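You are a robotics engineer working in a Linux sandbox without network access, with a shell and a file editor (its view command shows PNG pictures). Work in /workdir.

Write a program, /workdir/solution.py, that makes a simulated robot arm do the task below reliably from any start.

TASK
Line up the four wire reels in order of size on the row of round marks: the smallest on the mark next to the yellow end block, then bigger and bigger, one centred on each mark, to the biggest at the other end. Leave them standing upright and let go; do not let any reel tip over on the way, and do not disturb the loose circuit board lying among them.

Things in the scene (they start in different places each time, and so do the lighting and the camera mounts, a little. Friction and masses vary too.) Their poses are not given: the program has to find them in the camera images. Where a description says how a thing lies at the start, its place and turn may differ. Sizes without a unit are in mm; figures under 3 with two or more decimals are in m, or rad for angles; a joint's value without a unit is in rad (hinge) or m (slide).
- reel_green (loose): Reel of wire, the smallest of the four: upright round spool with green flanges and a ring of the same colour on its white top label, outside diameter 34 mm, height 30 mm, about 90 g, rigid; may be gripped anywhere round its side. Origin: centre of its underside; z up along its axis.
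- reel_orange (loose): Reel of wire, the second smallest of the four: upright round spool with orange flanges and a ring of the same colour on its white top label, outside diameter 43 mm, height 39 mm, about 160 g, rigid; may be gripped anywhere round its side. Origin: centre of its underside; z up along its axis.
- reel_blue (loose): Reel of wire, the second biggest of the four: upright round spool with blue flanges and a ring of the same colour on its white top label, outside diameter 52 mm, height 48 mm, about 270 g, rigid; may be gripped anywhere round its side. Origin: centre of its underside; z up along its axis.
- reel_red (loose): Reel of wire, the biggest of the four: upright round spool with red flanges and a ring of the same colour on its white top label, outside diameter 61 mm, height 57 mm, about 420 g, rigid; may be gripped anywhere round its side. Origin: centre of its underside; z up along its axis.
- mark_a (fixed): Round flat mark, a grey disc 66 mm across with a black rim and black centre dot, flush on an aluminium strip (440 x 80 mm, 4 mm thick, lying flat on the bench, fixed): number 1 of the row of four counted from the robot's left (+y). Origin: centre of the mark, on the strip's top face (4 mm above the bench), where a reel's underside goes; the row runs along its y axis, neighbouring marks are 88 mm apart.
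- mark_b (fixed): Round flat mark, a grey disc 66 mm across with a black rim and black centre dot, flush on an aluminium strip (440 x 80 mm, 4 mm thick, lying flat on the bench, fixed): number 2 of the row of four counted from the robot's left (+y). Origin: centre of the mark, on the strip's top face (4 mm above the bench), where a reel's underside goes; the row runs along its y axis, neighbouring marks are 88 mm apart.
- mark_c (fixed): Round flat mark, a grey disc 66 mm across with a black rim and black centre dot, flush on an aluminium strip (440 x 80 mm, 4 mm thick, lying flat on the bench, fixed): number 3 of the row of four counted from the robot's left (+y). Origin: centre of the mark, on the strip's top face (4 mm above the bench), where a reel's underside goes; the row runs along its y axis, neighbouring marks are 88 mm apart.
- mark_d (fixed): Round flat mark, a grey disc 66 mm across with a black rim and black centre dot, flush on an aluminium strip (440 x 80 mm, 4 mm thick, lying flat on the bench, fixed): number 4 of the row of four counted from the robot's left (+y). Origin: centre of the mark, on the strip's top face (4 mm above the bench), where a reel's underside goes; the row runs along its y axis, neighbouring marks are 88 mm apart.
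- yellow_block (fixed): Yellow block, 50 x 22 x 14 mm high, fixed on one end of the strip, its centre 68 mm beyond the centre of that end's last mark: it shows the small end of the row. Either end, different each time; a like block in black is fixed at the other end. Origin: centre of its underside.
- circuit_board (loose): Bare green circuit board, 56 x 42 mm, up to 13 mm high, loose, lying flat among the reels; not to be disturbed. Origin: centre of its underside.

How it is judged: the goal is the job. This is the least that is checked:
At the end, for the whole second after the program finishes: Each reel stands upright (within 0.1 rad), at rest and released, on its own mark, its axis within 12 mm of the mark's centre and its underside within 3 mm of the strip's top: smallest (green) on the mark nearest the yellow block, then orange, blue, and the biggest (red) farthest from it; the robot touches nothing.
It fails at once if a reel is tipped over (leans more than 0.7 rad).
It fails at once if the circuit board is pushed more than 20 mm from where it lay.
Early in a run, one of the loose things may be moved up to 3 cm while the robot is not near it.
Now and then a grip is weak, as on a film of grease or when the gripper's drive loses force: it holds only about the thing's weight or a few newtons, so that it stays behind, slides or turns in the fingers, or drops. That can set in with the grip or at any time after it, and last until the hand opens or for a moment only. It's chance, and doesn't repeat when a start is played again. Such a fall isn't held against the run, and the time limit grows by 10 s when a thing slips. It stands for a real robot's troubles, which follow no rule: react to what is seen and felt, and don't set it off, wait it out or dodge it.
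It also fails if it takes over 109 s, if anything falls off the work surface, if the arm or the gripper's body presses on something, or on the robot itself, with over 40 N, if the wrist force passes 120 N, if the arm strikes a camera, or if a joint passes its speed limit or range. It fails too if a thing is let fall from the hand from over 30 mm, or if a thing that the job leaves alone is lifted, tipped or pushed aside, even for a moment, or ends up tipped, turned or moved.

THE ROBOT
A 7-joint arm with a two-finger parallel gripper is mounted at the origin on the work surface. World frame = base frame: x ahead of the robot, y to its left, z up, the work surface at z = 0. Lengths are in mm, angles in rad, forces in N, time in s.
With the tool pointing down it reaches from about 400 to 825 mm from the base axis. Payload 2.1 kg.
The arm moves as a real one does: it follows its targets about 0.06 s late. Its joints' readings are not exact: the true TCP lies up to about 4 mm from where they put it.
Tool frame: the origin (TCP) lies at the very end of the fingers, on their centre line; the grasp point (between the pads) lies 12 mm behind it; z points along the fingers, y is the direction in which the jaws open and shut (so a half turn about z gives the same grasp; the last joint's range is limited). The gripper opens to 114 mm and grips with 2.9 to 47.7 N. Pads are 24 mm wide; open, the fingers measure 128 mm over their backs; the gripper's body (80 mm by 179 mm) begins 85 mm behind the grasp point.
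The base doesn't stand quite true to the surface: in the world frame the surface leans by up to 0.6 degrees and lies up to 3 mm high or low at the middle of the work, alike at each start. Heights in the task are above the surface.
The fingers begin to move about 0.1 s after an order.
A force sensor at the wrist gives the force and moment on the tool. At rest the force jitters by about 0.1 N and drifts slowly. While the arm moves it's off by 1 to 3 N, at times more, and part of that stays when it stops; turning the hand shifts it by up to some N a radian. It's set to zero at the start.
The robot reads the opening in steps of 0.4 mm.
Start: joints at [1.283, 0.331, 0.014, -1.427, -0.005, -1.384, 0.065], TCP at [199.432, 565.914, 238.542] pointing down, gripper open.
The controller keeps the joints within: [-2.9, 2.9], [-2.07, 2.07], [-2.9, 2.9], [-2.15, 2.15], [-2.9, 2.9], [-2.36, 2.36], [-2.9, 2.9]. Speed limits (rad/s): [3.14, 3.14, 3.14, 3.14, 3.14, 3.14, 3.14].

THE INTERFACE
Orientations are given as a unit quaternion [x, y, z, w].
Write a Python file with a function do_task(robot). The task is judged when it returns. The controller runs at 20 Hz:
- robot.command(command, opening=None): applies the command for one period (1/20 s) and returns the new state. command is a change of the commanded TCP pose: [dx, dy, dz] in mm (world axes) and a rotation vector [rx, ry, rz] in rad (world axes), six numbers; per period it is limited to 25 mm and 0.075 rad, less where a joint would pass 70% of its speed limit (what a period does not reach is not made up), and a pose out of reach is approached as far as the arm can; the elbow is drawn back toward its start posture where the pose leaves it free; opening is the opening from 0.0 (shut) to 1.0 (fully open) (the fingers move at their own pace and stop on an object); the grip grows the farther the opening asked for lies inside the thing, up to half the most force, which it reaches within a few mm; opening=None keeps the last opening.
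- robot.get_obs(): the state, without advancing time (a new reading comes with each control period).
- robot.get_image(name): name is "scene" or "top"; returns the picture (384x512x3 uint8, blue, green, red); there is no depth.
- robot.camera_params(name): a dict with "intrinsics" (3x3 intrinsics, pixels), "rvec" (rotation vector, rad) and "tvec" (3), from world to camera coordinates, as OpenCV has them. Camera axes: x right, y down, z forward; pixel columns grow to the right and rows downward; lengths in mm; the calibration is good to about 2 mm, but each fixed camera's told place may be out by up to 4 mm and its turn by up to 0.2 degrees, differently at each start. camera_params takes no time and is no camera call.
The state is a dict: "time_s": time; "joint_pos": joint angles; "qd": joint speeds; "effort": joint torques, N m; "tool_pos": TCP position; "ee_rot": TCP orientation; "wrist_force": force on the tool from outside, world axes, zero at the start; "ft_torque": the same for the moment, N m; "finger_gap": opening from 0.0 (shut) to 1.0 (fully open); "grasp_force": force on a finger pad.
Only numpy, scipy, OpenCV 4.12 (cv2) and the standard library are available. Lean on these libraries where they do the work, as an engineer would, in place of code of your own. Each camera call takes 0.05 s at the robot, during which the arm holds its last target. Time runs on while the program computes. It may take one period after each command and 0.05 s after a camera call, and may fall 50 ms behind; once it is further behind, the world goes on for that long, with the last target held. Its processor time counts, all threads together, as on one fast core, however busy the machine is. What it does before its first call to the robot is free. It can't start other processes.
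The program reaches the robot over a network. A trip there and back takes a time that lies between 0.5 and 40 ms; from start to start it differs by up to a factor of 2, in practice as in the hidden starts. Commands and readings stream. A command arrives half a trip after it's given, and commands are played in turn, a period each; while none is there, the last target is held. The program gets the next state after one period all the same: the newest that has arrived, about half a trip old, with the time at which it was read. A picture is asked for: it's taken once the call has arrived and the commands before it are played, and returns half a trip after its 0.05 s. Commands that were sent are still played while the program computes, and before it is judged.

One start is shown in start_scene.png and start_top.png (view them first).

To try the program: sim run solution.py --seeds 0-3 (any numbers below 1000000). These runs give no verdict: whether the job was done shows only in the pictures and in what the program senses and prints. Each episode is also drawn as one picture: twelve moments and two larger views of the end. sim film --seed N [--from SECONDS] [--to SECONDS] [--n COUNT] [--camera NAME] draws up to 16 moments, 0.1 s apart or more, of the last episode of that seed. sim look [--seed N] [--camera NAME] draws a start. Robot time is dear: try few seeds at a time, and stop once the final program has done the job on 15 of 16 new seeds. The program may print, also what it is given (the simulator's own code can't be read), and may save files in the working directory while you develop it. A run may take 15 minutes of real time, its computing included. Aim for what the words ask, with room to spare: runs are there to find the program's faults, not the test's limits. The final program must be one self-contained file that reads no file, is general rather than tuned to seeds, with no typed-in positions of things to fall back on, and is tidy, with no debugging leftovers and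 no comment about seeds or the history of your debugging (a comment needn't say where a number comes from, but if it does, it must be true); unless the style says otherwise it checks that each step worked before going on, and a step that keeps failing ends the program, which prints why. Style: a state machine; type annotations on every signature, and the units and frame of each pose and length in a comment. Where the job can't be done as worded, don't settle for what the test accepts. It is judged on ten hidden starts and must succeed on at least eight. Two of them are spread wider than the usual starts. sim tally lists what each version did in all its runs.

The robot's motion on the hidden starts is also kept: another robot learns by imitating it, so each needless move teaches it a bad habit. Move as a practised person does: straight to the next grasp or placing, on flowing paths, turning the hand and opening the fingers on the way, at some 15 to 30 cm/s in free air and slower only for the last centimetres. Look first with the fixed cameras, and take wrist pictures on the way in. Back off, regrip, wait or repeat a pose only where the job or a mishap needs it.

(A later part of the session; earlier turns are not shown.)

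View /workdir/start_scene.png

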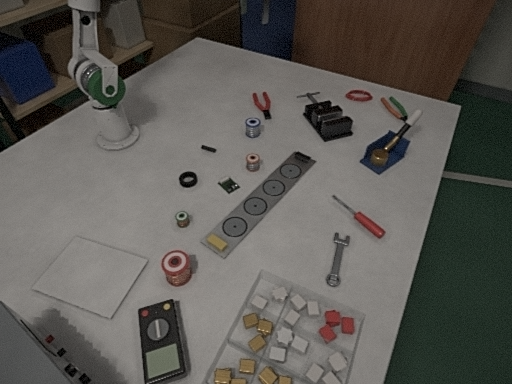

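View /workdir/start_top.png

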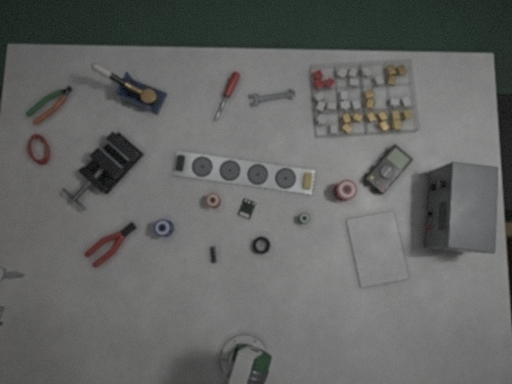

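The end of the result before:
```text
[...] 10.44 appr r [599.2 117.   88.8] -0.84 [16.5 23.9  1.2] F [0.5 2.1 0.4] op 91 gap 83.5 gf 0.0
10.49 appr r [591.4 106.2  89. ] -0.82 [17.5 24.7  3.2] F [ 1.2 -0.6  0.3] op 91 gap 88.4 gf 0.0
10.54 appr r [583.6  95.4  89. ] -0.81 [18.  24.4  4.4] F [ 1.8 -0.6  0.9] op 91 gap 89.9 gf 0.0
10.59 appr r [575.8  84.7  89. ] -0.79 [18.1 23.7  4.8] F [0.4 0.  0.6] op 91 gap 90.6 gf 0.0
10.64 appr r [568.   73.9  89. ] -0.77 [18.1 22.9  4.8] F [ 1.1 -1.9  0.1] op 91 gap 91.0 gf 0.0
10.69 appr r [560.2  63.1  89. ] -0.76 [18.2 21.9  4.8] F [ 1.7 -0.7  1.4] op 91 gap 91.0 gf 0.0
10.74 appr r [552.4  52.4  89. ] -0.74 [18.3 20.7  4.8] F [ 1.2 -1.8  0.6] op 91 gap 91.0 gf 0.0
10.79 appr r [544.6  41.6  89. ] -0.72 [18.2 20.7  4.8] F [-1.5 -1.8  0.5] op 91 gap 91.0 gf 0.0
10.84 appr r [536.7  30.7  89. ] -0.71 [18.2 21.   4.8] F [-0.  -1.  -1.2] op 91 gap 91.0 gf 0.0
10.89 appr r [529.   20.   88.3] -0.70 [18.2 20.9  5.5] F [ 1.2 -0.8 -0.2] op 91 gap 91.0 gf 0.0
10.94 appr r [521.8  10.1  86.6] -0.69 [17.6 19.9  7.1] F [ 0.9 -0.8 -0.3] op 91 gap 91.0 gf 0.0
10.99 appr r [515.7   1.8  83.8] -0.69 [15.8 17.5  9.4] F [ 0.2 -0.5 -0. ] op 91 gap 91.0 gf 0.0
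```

View /workdir/pics/film_15_0.png

```bash
cd /workdir/dev; cat > pics.py <<'E'
import pickle,glob,sys,numpy as np,cv2
ims=[]
for k in sys.argv[2:]:
  d=pickle.load(open(sorted(glob.glob('/workdir/dev/log_*'))[int(k)],'rb'))
  for t,st,n,im,p in d['pics']:
    if sys.argv[1]!='all' and st not in sys.argv[1]: continue
    c=cv2.resize(im[60:300,110:390],None,fx=1.7,fy=1.7,interpolation=cv2.INTER_CUBIC); c=cv2.convertScaleAbs(c,alpha=1.4)
    cv2.putText(c,'%s %.1f %s'%(k,t,st),(5,20),0,.6,(0,255,255),2); ims.append(c)
while len(ims)%4: ims.append(ims[0]*0)
cv2.imwrite('m.png',np.vstack([np.hstack(ims[i:i+4]) for i in range(0,len(ims),4)]))
E
python3 pics.py all -1
```

View /workdir/dev/m.png

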